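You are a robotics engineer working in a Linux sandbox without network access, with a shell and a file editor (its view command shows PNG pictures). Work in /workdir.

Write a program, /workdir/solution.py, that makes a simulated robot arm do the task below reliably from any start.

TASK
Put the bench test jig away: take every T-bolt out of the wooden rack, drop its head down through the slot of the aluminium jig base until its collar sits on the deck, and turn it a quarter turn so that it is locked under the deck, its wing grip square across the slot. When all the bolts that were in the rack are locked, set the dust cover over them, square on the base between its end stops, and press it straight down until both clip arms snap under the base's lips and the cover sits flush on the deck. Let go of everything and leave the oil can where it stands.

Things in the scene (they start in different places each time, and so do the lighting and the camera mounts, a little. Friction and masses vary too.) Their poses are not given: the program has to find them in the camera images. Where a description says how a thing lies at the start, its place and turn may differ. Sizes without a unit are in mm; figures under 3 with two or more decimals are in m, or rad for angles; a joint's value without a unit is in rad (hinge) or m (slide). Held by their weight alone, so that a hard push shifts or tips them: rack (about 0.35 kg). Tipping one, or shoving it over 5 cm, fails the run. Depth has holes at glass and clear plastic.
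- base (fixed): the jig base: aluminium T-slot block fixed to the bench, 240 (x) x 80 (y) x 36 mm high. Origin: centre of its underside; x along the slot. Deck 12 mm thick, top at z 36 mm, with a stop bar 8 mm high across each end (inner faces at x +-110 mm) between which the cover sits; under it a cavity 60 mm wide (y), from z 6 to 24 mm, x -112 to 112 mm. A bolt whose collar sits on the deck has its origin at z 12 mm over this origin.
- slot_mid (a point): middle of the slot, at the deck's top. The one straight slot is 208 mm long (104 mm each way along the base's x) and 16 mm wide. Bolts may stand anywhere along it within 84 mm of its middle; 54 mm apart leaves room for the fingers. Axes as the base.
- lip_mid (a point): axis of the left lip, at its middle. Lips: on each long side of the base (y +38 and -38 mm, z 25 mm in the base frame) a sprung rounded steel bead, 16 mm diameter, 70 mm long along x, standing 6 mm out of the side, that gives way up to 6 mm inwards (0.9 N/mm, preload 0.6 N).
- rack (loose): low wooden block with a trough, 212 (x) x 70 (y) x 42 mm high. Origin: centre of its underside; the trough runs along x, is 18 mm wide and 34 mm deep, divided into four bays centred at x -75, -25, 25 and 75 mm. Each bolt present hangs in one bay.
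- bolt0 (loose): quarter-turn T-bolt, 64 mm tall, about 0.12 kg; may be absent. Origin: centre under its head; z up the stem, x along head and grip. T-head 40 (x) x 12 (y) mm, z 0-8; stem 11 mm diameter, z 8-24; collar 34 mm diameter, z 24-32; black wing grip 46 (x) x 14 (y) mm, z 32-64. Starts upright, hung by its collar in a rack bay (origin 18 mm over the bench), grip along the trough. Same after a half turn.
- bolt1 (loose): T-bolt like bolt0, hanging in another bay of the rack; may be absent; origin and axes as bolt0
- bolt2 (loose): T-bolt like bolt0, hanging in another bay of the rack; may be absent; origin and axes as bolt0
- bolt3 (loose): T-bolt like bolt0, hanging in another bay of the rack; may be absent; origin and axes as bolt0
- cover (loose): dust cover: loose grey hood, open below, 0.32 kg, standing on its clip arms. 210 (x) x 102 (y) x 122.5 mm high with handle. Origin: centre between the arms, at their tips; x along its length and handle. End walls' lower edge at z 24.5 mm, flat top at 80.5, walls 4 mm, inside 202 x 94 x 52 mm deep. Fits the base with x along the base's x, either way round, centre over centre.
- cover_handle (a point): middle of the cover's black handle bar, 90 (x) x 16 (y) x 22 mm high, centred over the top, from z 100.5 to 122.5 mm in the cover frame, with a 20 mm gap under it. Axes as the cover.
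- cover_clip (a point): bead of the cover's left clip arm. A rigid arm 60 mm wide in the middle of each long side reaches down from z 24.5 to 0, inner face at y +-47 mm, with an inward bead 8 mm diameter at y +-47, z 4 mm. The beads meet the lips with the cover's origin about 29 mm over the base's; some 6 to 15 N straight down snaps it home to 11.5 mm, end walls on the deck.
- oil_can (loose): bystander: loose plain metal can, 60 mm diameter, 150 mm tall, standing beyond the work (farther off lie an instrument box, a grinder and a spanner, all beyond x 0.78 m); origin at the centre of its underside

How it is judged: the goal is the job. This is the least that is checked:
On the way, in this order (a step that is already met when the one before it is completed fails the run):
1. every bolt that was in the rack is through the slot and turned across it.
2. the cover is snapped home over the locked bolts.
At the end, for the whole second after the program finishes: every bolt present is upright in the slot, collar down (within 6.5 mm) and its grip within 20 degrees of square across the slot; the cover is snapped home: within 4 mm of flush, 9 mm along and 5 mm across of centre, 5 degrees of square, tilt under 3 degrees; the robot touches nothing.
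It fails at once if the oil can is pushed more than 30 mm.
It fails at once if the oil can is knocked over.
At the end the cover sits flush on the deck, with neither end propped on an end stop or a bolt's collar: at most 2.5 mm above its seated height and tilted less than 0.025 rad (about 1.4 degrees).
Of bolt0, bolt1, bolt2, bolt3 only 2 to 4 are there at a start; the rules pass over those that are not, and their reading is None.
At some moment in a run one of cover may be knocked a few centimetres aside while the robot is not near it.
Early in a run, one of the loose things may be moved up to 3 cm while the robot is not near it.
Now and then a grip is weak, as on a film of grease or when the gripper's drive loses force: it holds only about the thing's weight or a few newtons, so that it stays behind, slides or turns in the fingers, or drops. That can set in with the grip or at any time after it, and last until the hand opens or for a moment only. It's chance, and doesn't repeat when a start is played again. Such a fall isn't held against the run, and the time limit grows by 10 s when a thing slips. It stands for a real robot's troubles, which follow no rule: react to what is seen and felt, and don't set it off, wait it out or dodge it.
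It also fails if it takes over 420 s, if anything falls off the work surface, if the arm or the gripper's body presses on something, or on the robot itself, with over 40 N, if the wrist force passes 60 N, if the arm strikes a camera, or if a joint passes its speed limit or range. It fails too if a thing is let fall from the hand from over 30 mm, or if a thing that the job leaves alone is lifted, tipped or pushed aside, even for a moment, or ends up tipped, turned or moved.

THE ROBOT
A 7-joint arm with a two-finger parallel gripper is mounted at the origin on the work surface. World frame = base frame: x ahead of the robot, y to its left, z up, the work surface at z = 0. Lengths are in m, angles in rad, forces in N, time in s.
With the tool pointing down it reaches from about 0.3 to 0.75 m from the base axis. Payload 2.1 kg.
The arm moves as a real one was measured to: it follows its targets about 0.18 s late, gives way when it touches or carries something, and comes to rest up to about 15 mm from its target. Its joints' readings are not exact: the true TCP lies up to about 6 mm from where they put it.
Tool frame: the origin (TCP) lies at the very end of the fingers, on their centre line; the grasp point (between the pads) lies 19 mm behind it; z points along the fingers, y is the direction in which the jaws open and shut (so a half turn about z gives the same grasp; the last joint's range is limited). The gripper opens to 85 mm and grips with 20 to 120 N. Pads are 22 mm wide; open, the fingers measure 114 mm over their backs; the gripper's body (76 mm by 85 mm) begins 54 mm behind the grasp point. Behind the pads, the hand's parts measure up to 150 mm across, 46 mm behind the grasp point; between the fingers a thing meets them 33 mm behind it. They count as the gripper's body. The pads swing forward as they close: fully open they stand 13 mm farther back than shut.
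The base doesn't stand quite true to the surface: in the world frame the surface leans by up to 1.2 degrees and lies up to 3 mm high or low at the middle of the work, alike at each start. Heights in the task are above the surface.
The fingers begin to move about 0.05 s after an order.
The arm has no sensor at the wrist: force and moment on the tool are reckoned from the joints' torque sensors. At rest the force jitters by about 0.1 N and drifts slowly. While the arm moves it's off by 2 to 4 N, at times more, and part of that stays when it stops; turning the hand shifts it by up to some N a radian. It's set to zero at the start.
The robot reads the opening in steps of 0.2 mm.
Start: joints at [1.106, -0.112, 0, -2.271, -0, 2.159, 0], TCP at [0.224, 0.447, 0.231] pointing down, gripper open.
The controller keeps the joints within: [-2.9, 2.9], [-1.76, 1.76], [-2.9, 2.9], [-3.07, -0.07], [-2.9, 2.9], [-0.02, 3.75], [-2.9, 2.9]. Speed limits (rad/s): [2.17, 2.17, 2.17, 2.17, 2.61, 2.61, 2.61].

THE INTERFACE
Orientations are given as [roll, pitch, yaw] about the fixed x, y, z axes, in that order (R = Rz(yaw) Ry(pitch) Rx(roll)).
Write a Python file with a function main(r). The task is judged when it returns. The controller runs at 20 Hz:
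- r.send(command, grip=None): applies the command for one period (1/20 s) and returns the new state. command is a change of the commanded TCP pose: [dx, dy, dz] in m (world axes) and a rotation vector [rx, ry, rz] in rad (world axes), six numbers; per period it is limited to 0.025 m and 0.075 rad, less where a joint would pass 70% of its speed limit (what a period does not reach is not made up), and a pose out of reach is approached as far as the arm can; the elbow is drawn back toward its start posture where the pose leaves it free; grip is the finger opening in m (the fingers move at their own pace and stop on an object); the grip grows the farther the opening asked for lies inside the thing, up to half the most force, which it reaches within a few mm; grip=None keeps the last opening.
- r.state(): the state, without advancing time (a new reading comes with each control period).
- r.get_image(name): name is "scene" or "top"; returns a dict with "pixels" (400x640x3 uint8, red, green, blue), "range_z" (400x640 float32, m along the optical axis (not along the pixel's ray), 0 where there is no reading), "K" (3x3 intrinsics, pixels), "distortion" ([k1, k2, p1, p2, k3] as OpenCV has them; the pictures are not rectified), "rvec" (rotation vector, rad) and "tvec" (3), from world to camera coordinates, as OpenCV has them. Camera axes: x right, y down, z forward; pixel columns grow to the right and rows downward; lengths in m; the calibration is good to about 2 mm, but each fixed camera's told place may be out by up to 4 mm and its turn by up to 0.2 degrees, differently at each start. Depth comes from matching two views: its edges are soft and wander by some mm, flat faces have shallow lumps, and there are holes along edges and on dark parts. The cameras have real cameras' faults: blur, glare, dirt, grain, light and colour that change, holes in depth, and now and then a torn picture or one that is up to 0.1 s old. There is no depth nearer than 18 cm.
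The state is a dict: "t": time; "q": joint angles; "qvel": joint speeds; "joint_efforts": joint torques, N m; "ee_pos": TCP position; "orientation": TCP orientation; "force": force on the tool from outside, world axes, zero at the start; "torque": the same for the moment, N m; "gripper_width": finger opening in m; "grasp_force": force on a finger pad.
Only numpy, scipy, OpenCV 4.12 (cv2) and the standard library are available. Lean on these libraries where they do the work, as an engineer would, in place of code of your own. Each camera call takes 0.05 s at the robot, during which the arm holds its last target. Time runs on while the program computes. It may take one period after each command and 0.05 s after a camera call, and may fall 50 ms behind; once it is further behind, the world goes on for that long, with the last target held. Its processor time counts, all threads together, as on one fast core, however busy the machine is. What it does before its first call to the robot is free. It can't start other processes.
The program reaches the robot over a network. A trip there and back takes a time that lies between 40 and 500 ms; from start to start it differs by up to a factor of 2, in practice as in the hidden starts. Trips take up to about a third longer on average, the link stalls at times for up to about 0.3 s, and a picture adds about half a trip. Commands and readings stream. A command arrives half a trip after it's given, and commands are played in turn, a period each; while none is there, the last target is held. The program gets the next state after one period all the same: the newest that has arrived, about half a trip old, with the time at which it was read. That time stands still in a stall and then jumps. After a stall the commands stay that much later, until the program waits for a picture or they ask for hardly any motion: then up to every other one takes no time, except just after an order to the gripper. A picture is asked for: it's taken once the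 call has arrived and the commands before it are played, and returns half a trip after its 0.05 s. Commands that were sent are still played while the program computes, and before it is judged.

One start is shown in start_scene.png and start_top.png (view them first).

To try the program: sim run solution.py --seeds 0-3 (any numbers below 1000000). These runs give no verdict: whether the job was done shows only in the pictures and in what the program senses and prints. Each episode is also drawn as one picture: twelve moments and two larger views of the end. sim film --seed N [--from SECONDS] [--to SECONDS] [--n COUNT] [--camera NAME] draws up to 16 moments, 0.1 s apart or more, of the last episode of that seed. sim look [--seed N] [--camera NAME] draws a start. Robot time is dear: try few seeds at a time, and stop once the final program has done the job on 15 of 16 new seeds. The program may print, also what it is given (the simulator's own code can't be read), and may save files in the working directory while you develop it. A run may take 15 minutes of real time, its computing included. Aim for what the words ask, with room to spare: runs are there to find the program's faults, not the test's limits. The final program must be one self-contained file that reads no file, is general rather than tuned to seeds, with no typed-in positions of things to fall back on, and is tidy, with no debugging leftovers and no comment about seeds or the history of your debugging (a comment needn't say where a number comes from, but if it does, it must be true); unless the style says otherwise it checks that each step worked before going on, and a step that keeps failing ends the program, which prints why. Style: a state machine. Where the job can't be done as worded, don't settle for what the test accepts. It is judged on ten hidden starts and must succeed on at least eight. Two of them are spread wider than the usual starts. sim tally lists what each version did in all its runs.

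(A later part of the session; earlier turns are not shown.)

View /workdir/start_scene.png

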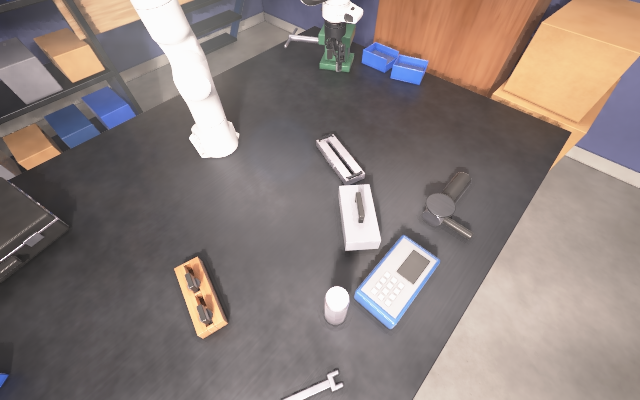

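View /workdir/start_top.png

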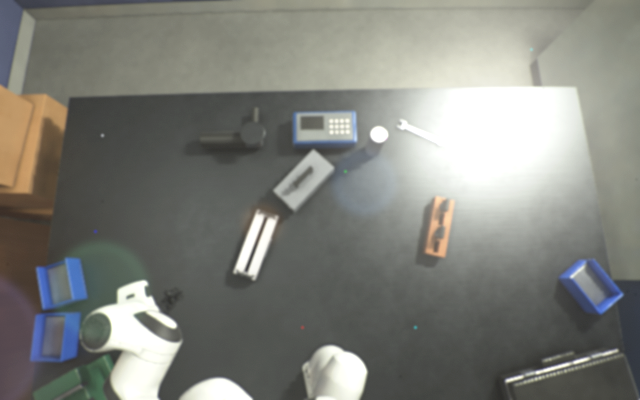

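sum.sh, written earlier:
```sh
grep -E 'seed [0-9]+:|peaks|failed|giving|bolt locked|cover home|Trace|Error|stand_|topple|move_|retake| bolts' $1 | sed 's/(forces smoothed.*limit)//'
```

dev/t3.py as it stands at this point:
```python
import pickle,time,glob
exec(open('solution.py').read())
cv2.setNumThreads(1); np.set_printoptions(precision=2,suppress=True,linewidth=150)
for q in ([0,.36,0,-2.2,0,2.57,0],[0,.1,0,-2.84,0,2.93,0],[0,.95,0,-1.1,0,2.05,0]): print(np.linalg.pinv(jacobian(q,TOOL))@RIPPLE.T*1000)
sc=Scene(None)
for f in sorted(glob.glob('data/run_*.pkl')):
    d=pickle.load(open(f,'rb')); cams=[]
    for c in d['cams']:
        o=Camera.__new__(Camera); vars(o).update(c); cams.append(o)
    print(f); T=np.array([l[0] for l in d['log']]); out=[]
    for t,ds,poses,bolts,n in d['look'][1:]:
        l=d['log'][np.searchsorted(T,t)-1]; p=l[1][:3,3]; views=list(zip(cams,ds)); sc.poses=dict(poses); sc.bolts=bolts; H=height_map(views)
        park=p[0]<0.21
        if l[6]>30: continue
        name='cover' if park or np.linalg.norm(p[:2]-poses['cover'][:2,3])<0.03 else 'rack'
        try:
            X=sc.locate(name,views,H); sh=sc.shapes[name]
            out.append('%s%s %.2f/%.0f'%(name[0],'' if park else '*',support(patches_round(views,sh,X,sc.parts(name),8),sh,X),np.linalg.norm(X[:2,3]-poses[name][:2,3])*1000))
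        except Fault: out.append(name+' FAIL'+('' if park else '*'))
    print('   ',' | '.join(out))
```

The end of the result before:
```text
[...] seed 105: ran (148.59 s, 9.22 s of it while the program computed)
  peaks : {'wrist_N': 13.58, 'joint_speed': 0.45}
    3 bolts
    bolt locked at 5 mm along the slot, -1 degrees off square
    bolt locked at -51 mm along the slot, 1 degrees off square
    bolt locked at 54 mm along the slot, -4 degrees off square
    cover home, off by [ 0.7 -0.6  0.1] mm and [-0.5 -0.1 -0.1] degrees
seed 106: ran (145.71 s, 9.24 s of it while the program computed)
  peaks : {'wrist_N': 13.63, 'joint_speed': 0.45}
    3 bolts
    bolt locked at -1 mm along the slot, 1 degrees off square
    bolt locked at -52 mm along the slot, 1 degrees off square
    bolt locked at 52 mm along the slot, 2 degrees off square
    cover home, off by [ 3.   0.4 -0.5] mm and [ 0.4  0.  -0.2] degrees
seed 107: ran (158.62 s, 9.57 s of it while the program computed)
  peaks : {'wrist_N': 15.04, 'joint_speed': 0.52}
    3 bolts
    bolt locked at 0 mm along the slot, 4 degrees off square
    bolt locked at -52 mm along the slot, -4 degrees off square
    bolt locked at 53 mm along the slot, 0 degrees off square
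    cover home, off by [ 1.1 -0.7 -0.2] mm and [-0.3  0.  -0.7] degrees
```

```bash
cd /workdir; sim run solution.py --seeds 108-115 > data/o3.txt; sh dev/sum.sh data/o3.txt; grep -h picture data/o2.txt data/o3.txt | awk '{print $NF}' > data/list.txt; python3 - <<'E'
import cv2,numpy as np
ims=[cv2.resize(cv2.imread(f.strip())[790:1090,730:1130],None,fx=1.2,fy=1.2,interpolation=cv2.INTER_CUBIC) for f in open('/workdir/data/list.txt')]
print(len(ims))
ims+= [np.zeros_like(ims[0])]*(16-len(ims))
cv2.imwrite('/workdir/data/ends.png',np.vstack([np.hstack(ims[k:k+4]) for k in range(0,16,4)]))
E
sim tally
```

View /workdir/data/ends.png

```text
seed 108: ran (210.45 s, 13.09 s of it while the program computed)
  peaks : {'wrist_N': 13.38, 'joint_speed': 0.46}
    4 bolts
      53.3 s  take_bolt failed: the grip is weak
    bolt locked at -27 mm along the slot, 1 degrees off square
    bolt locked at 21 mm along the slot, -1 degrees off square
    bolt locked at -74 mm along the slot, -5 degrees off square
    bolt locked at 68 mm along the slot, 2 degrees off square
    cover home, off by [ 1.   2.  -1.1] mm and [0.7 0.1 0.2] degrees
seed 109: ran (125.2 s, 8.92 s of it while the program computed)
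  peaks : {'wrist_N': 13.79, 'joint_speed': 0.45}
    2 bolts
      77.6 s  take_cover failed: the grip is weak
    bolt locked at -32 mm along the slot, -2 degrees off square
    bolt locked at 28 mm along the slot, 5 degrees off square
    cover home, off by [ 0.8  0.5 -0.2] mm and [ 0.7  0.4 -0.3] degrees
seed 110: ran (236.92 s, 14.92 s of it while the program computed)
  peaks : {'wrist_N': 15.29, 'joint_speed': 0.51}
    4 bolts
      16.9 s  take_bolt failed: the grip is weak
     149.6 s  take_bolt failed: the grip is weak
    bolt locked at -24 mm along the slot, -1 degrees off square
    bolt locked at 21 mm along the slot, -4 degrees off square
    bolt locked at -70 mm along the slot, 1 degrees off square
    bolt locked at 70 mm along the slot, 2 degrees off square
    cover home, off by [2.1 0.2 0. ] mm and [ 0.2 -0.1  0.3] degrees
seed 111: ran (111.67 s, 7.86 s of it while the program computed)
  peaks : {'wrist_N': 15.68, 'joint_speed': 0.45}
    2 bolts
    bolt locked at -31 mm along the slot, 0 degrees off square
    bolt locked at 32 mm along the slot, 2 degrees off square
    cover home, off by [ 3.4 -0.8 -0.3] mm and [0.3 0.3 0.1] degrees
seed 112: ran (136.33 s, 8.16 s of it while the program computed)
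  peaks : {'wrist_N': 24.56, 'joint_speed': 0.45}
    2 bolts
    bolt locked at -30 mm along the slot, 1 degrees off square
    bolt locked at 33 mm along the slot, -1 degrees off square
    cover home, off by [ 4.3  0.1 -0.2] mm and [-0.1  0.2 -0.5] degrees
seed 113: ran (200.78 s, 11.17 s of it while the program computed)
  peaks : {'wrist_N': 15.24, 'joint_speed': 0.45}
    4 bolts
    bolt locked at -17 mm along the slot, -1 degrees off square
    bolt locked at 32 mm along the slot, -3 degrees off square
    bolt locked at -70 mm along the slot, -2 degrees off square
    bolt locked at 75 mm along the slot, -1 degrees off square
    cover home, off by [ 2.2 -0.1 -0.8] mm and [ 0.2  0.2 -0. ] degrees
seed 114: ran (150.3 s, 8.82 s of it while the program computed)
  peaks : {'wrist_N': 17.34, 'joint_speed': 0.45}
    2 bolts
      57.9 s  take_bolt failed: bad grasp: 13.8 mm, 6 N
    bolt locked at -24 mm along the slot, -1 degrees off square
    bolt locked at 32 mm along the slot, -3 degrees off square
    cover home, off by [-0.1 -0.6 -0.4] mm and [ 0.1 -0.   0.5] degrees
seed 115: ran (122.58 s, 7.72 s of it while the program computed)
  peaks : {'wrist_N': 13.7, 'joint_speed': 0.45}
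    2 bolts
    bolt locked at -26 mm along the slot, -2 degrees off square
    bolt locked at 32 mm along the slot, -2 degrees off square
    cover home, off by [ 0.6 -0.5 -0.4] mm and [ 0.2  0.  -0.4] degrees
16
version 1, dev/grab.py: 2 runs, on seeds 0-1; peak wrist force 0 N, highest fall 0 mm, largest shift of a thing to be left alone 0 mm
version 2, dev/grab.py: 6 runs, on seeds 2-7; peak wrist force 0 N, highest fall 0 mm, largest shift of a thing to be left alone 0 mm
version 3, dev/exp1.py: 1 runs, on seeds 1; peak wrist force 20 N, highest fall 0 mm, largest shift of a thing to be left alone 0 mm
version 4, dev/exp2.py: 1 runs, on seeds 2; peak wrist force 1 N, highest fall 0 mm, largest shift of a thing to be left alone 0 mm
version 5, dev/rec.py: 1 runs, on seeds 3; peak wrist force 11 N, highest fall 0 mm, largest shift of a thing to be left alone 2 mm
version 6, dev/rec.py: 4 runs, on seeds 4-7; peak wrist force 11 N, highest fall 0 mm, largest shift of a thing to be left alone 5 mm
version 7, dev/recdrop.py: 3 runs, on seeds 8-10; peak wrist force 34 N, highest fall 95 mm, largest shift of a thing to be left alone 4 mm
version 8, dev/recflip.py: 1 runs, on seeds 6; peak wrist force 15 N, highest fall 96 mm, largest shift of a thing to be left alone 2 mm
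version 9, dev/recdrop.py: 3 runs, on seeds 11-13; peak wrist force 39 N, highest fall 176 mm, largest shift of a thing to be left alone 5 mm
version 10, solution.py as it stands: 16 runs, on seeds 100-115; peak wrist force 25 N, highest fall 0 mm, largest shift of a thing to be left alone 9 mm
```

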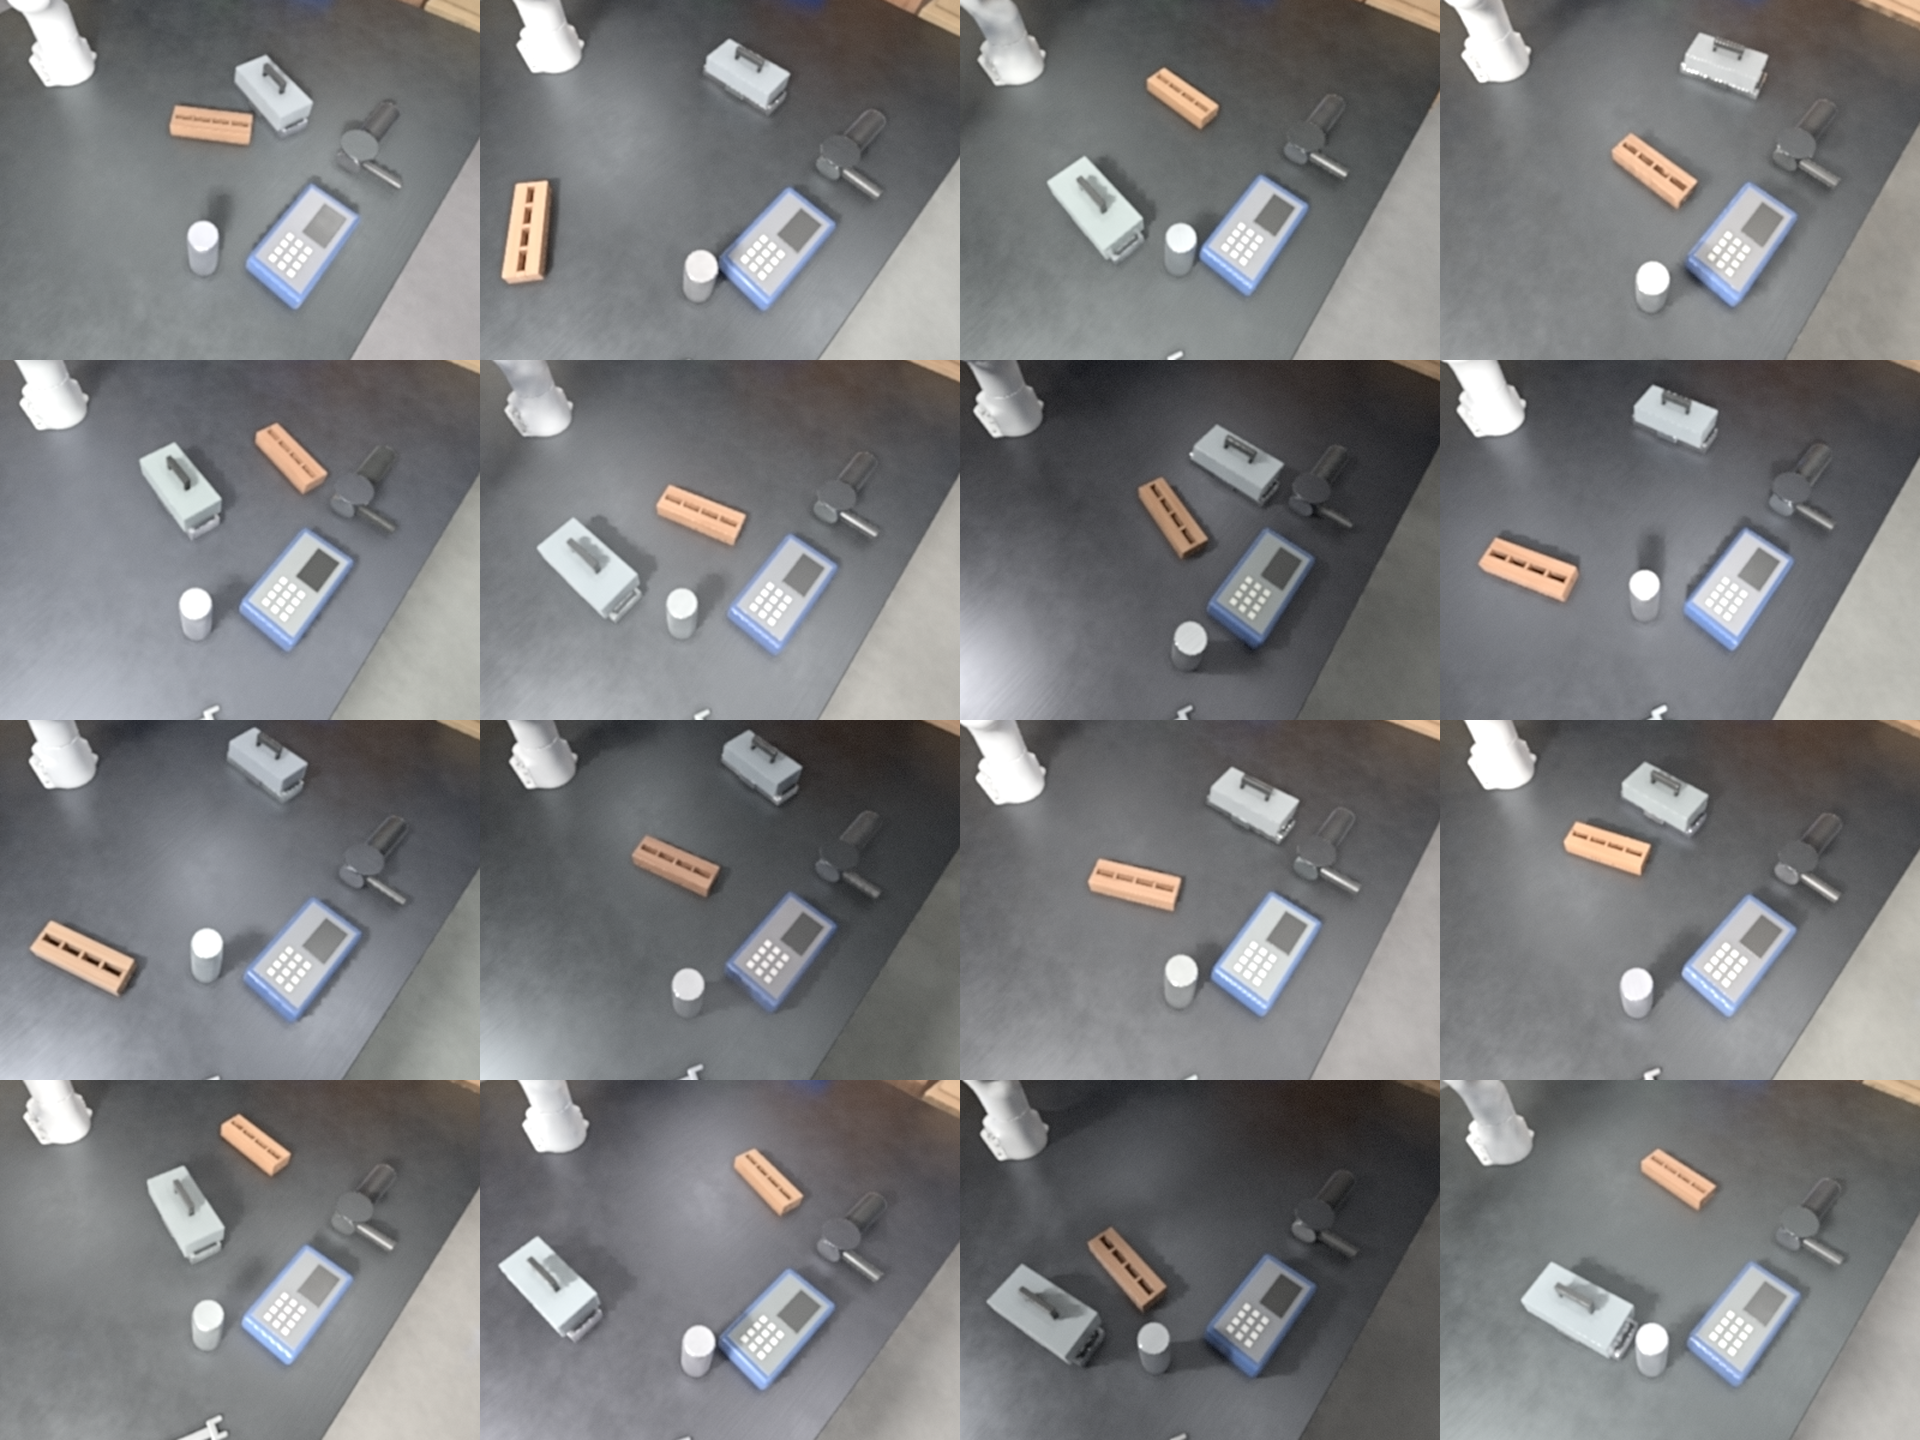

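```bash
cd /workdir; python3 - <<'E'
import pickle,glob,numpy as np
for f in sorted(glob.glob('data/run_*.pkl')):
    L=pickle.load(open(f,'rb'))['look'][1:]
    print(f,{n:round(1000*max(np.linalg.norm(l[2][n][:2,3]-L[0][2][n][:2,3]) for l in L),1) for n in ('rack','can')})
E
sed -n '/seed 112:/,/seed 113:/p' data/o3.txt | grep -v choose
sim film --seed 115 --from 0 --to 122 --n 2 --camera scene; python3 -c "
import cv2,glob; print([(f,cv2.imread(f).shape) for f in glob.glob('pics/part_*115.png')])"; grep -nE "seed|open\(|pickle|debug" solution.py; sed -n '1,20p;/^# -* shapes/,+8p' solution.py
```

```text
data/run_43_-11.pkl {'rack': np.float64(0.3), 'can': np.float64(0.6)}
data/run_45_30.pkl {'rack': np.float64(0.5), 'can': np.float64(0.4)}
data/run_46_38.pkl {'rack': np.float64(1.5), 'can': np.float64(0.5)}
data/run_49_42.pkl {'rack': np.float64(3.0), 'can': np.float64(0.6)}
data/run_53_11.pkl {'rack': np.float64(4.1), 'can': np.float64(0.3)}
data/run_55_36.pkl {'rack': np.float64(1.5), 'can': np.float64(0.3)}
data/run_60_-39.pkl {'rack': np.float64(2.5), 'can': np.float64(0.5)}
data/run_60_23.pkl {'rack': np.float64(2.8), 'can': np.float64(0.4)}
data/run_61_-2.pkl {'rack': np.float64(0.7), 'can': np.float64(0.6)}
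data/run_61_21.pkl {'rack': np.float64(1.1), 'can': np.float64(0.5)}
seed 112: ran (136.33 s, 8.16 s of it while the program computed)
  peaks (forces smoothed over 0.04 s; joint_speed as a share of its limit): {'wrist_N': 24.56, 'joint_speed': 0.45}
  printed:
       0.0 s  start
    2 bolts
       8.2 s  take_bolt
      19.8 s  insert_bolt
      42.0 s  lock_bolt
      47.5 s  survey
      55.2 s  take_bolt
      66.4 s  insert_bolt
      77.1 s  lock_bolt
      82.3 s  survey
      91.8 s  take_cover
     104.0 s  align_cover
     114.9 s  seat_cover
     127.6 s  survey
    bolt locked at -30 mm along the slot, 1 degrees off square
    bolt locked at 33 mm along the slot, -1 degrees off square
    cover home, off by [ 4.3  0.1 -0.2] mm and [-0.1  0.2 -0.5] degrees
seed 113: ran (200.78 s, 11.17 s of it while the program computed)
picture: /workdir/pics/part_3_115.png
[('pics/part_3_115.png', (450, 1200, 3))]
"""Lock the T-bolts into the jig base and snap the dust cover over them.

Scene  finds things by drawing their shapes into both depth cameras and fitting the poses.
Arm    moves the soft, sticky arm in closed loop and feels for contact.
Room   plans the grasps that stand a fallen bolt up again.
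Job    is the state machine. After every piece of work, and after every fault, it surveys
       the bench and chooses the next step from what it sees.
"""
from collections import Counter, deque

import cv2
import numpy as np
from scipy.spatial.transform import Rotation

MM = 1e-3

# ---------------------------------------------------------------- poses


def pose(x=0.0, y=0.0, z=0.0, yaw=0.0, roll=0.0, pitch=0.0):
# ---------------------------------------------------------------- shapes
# A shape is a list of boxes and upright drums, given in mm.


def box(x0, x1, y0, y1, z0, z1):
    return "box", np.array([x0, y0, z0]) * MM, np.array([x1, y1, z1]) * MM


def drum(radius, z0, z1):
```

```bash
cd /workdir; python3 - <<'E'
import re,subprocess,cv2,numpy as np
txt=open('data/o2.txt').read()+open('data/o3.txt').read(); ims=[]
for s,t in re.findall(r'seed (\d+): ran \(([\d.]+)',txt):
    f=subprocess.run(f'sim film --seed {s} --from 0 --to {float(t)-0.2:.1f} --n 2 --camera scene',shell=True,capture_output=True,text=True).stdout.split()[-1]
    im=cv2.cvtColor(cv2.imread(f),cv2.COLOR_BGR2GRAY); a,b=im[:,:600],im[:,600:]
    ims.append(cv2.resize(np.dstack([b,b,a])[120:400,150:470],None,fx=1.5,fy=1.5,interpolation=cv2.INTER_CUBIC)); cv2.putText(ims[-1],s,(5,20),0,0.7,(0,255,255),2)
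cv2.imwrite('data/ends.png',np.vstack([np.hstack(ims[k:k+4]) for k in range(0,16,4)]))
E
```

View /workdir/data/ends.png

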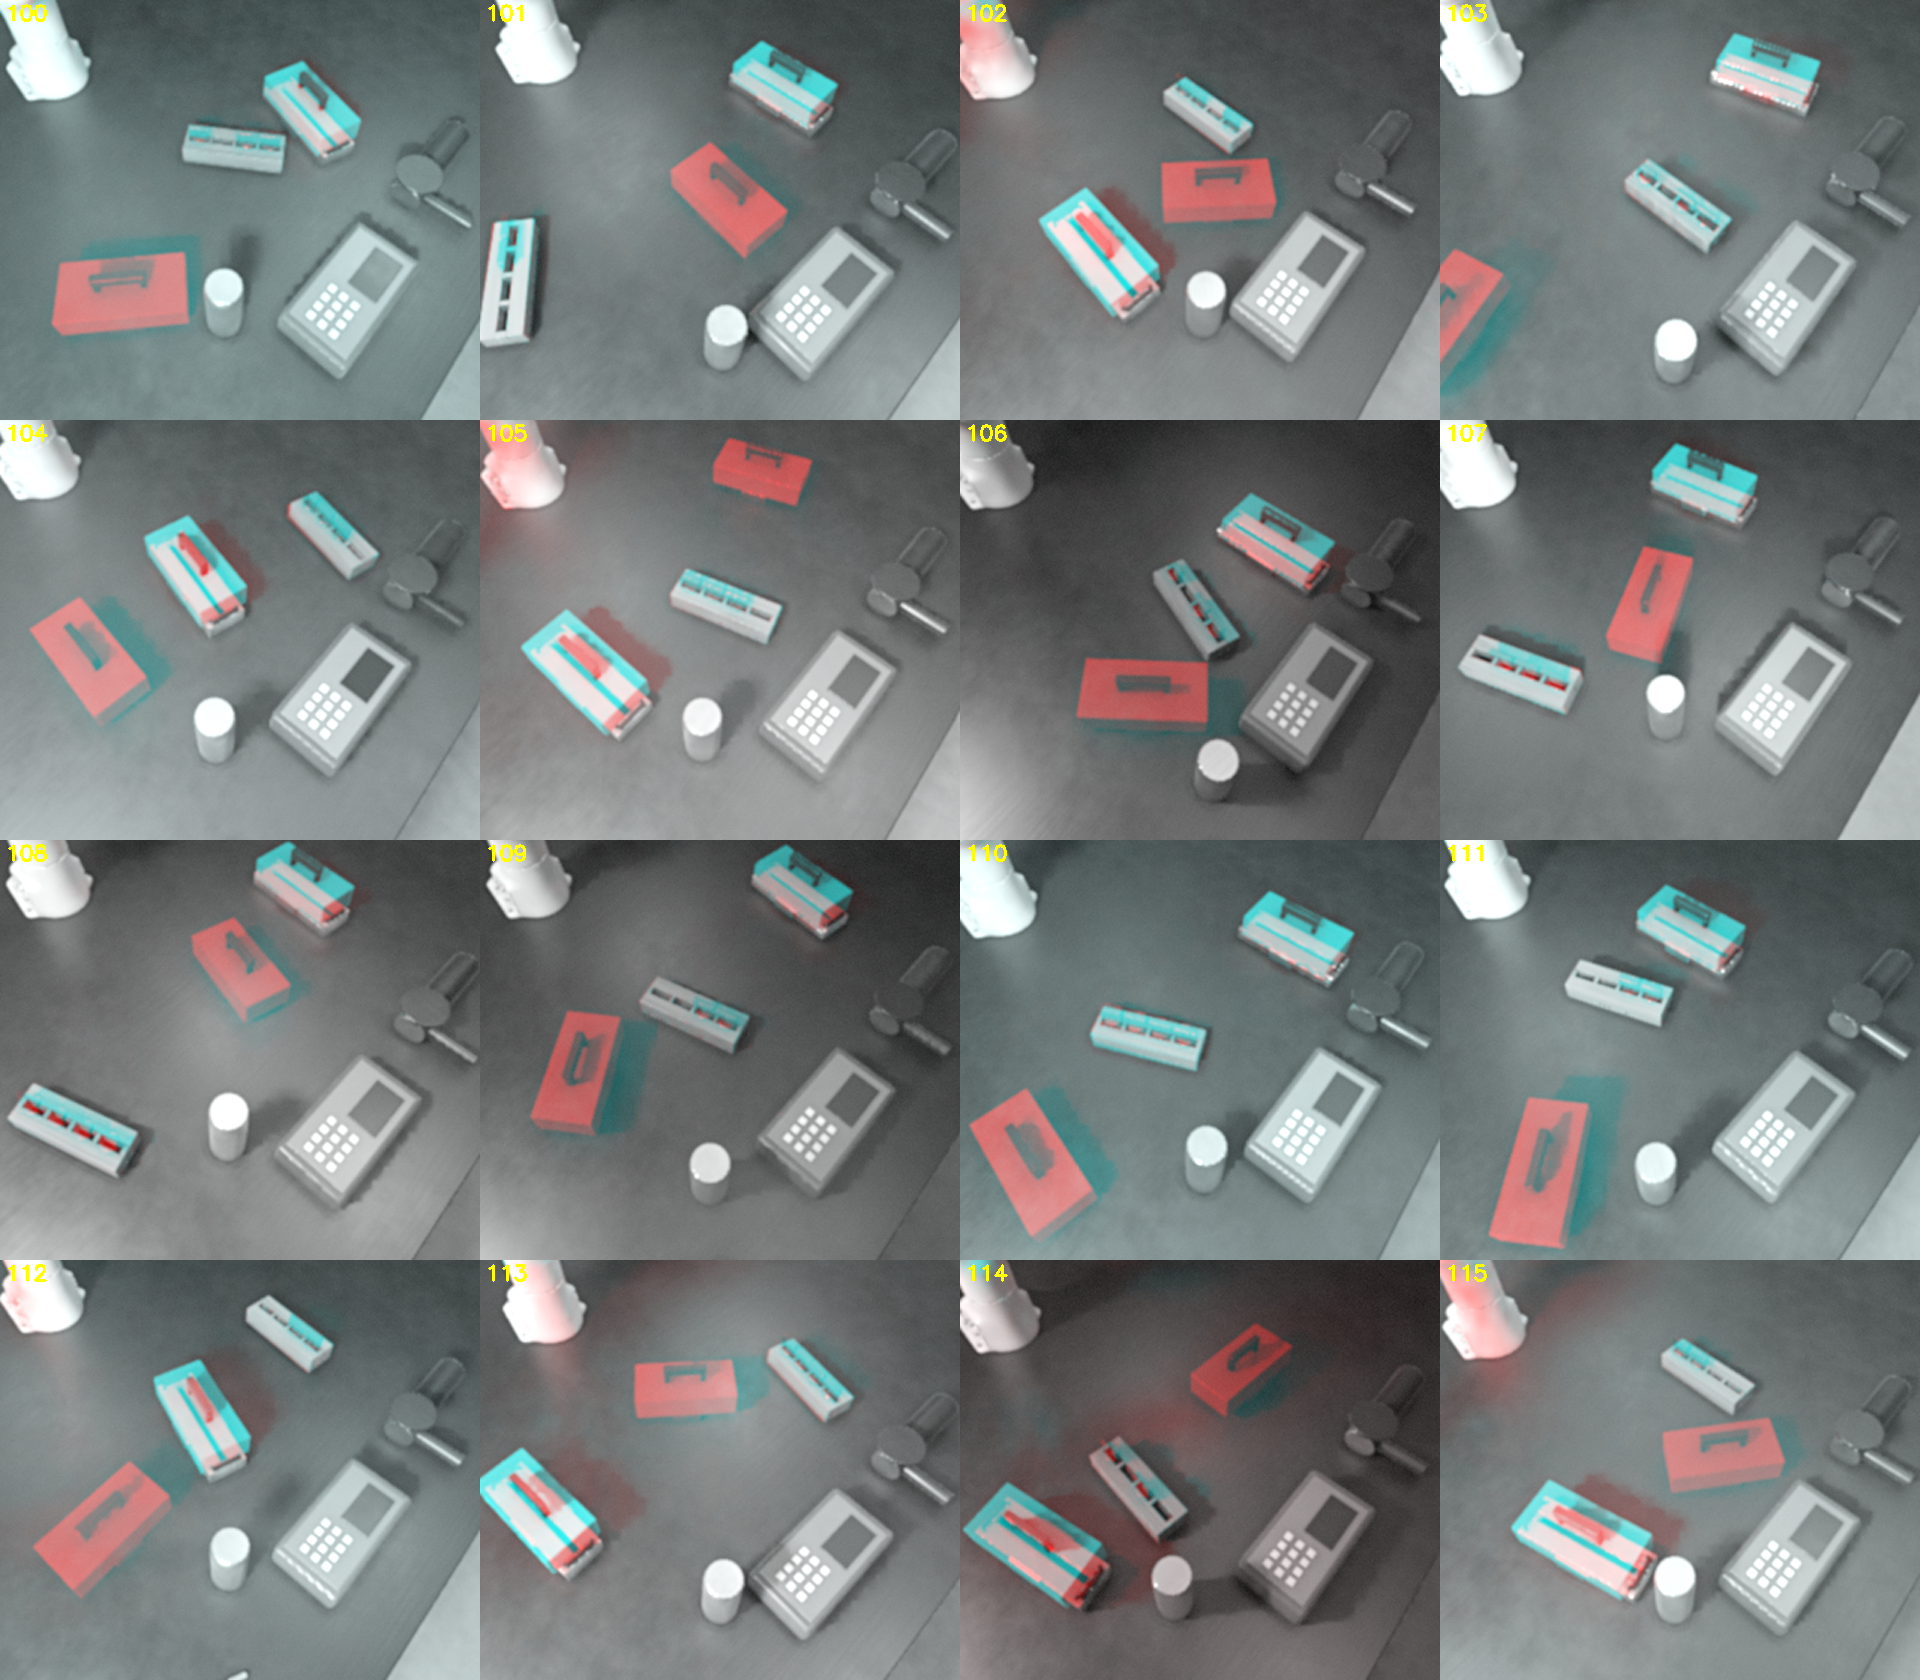

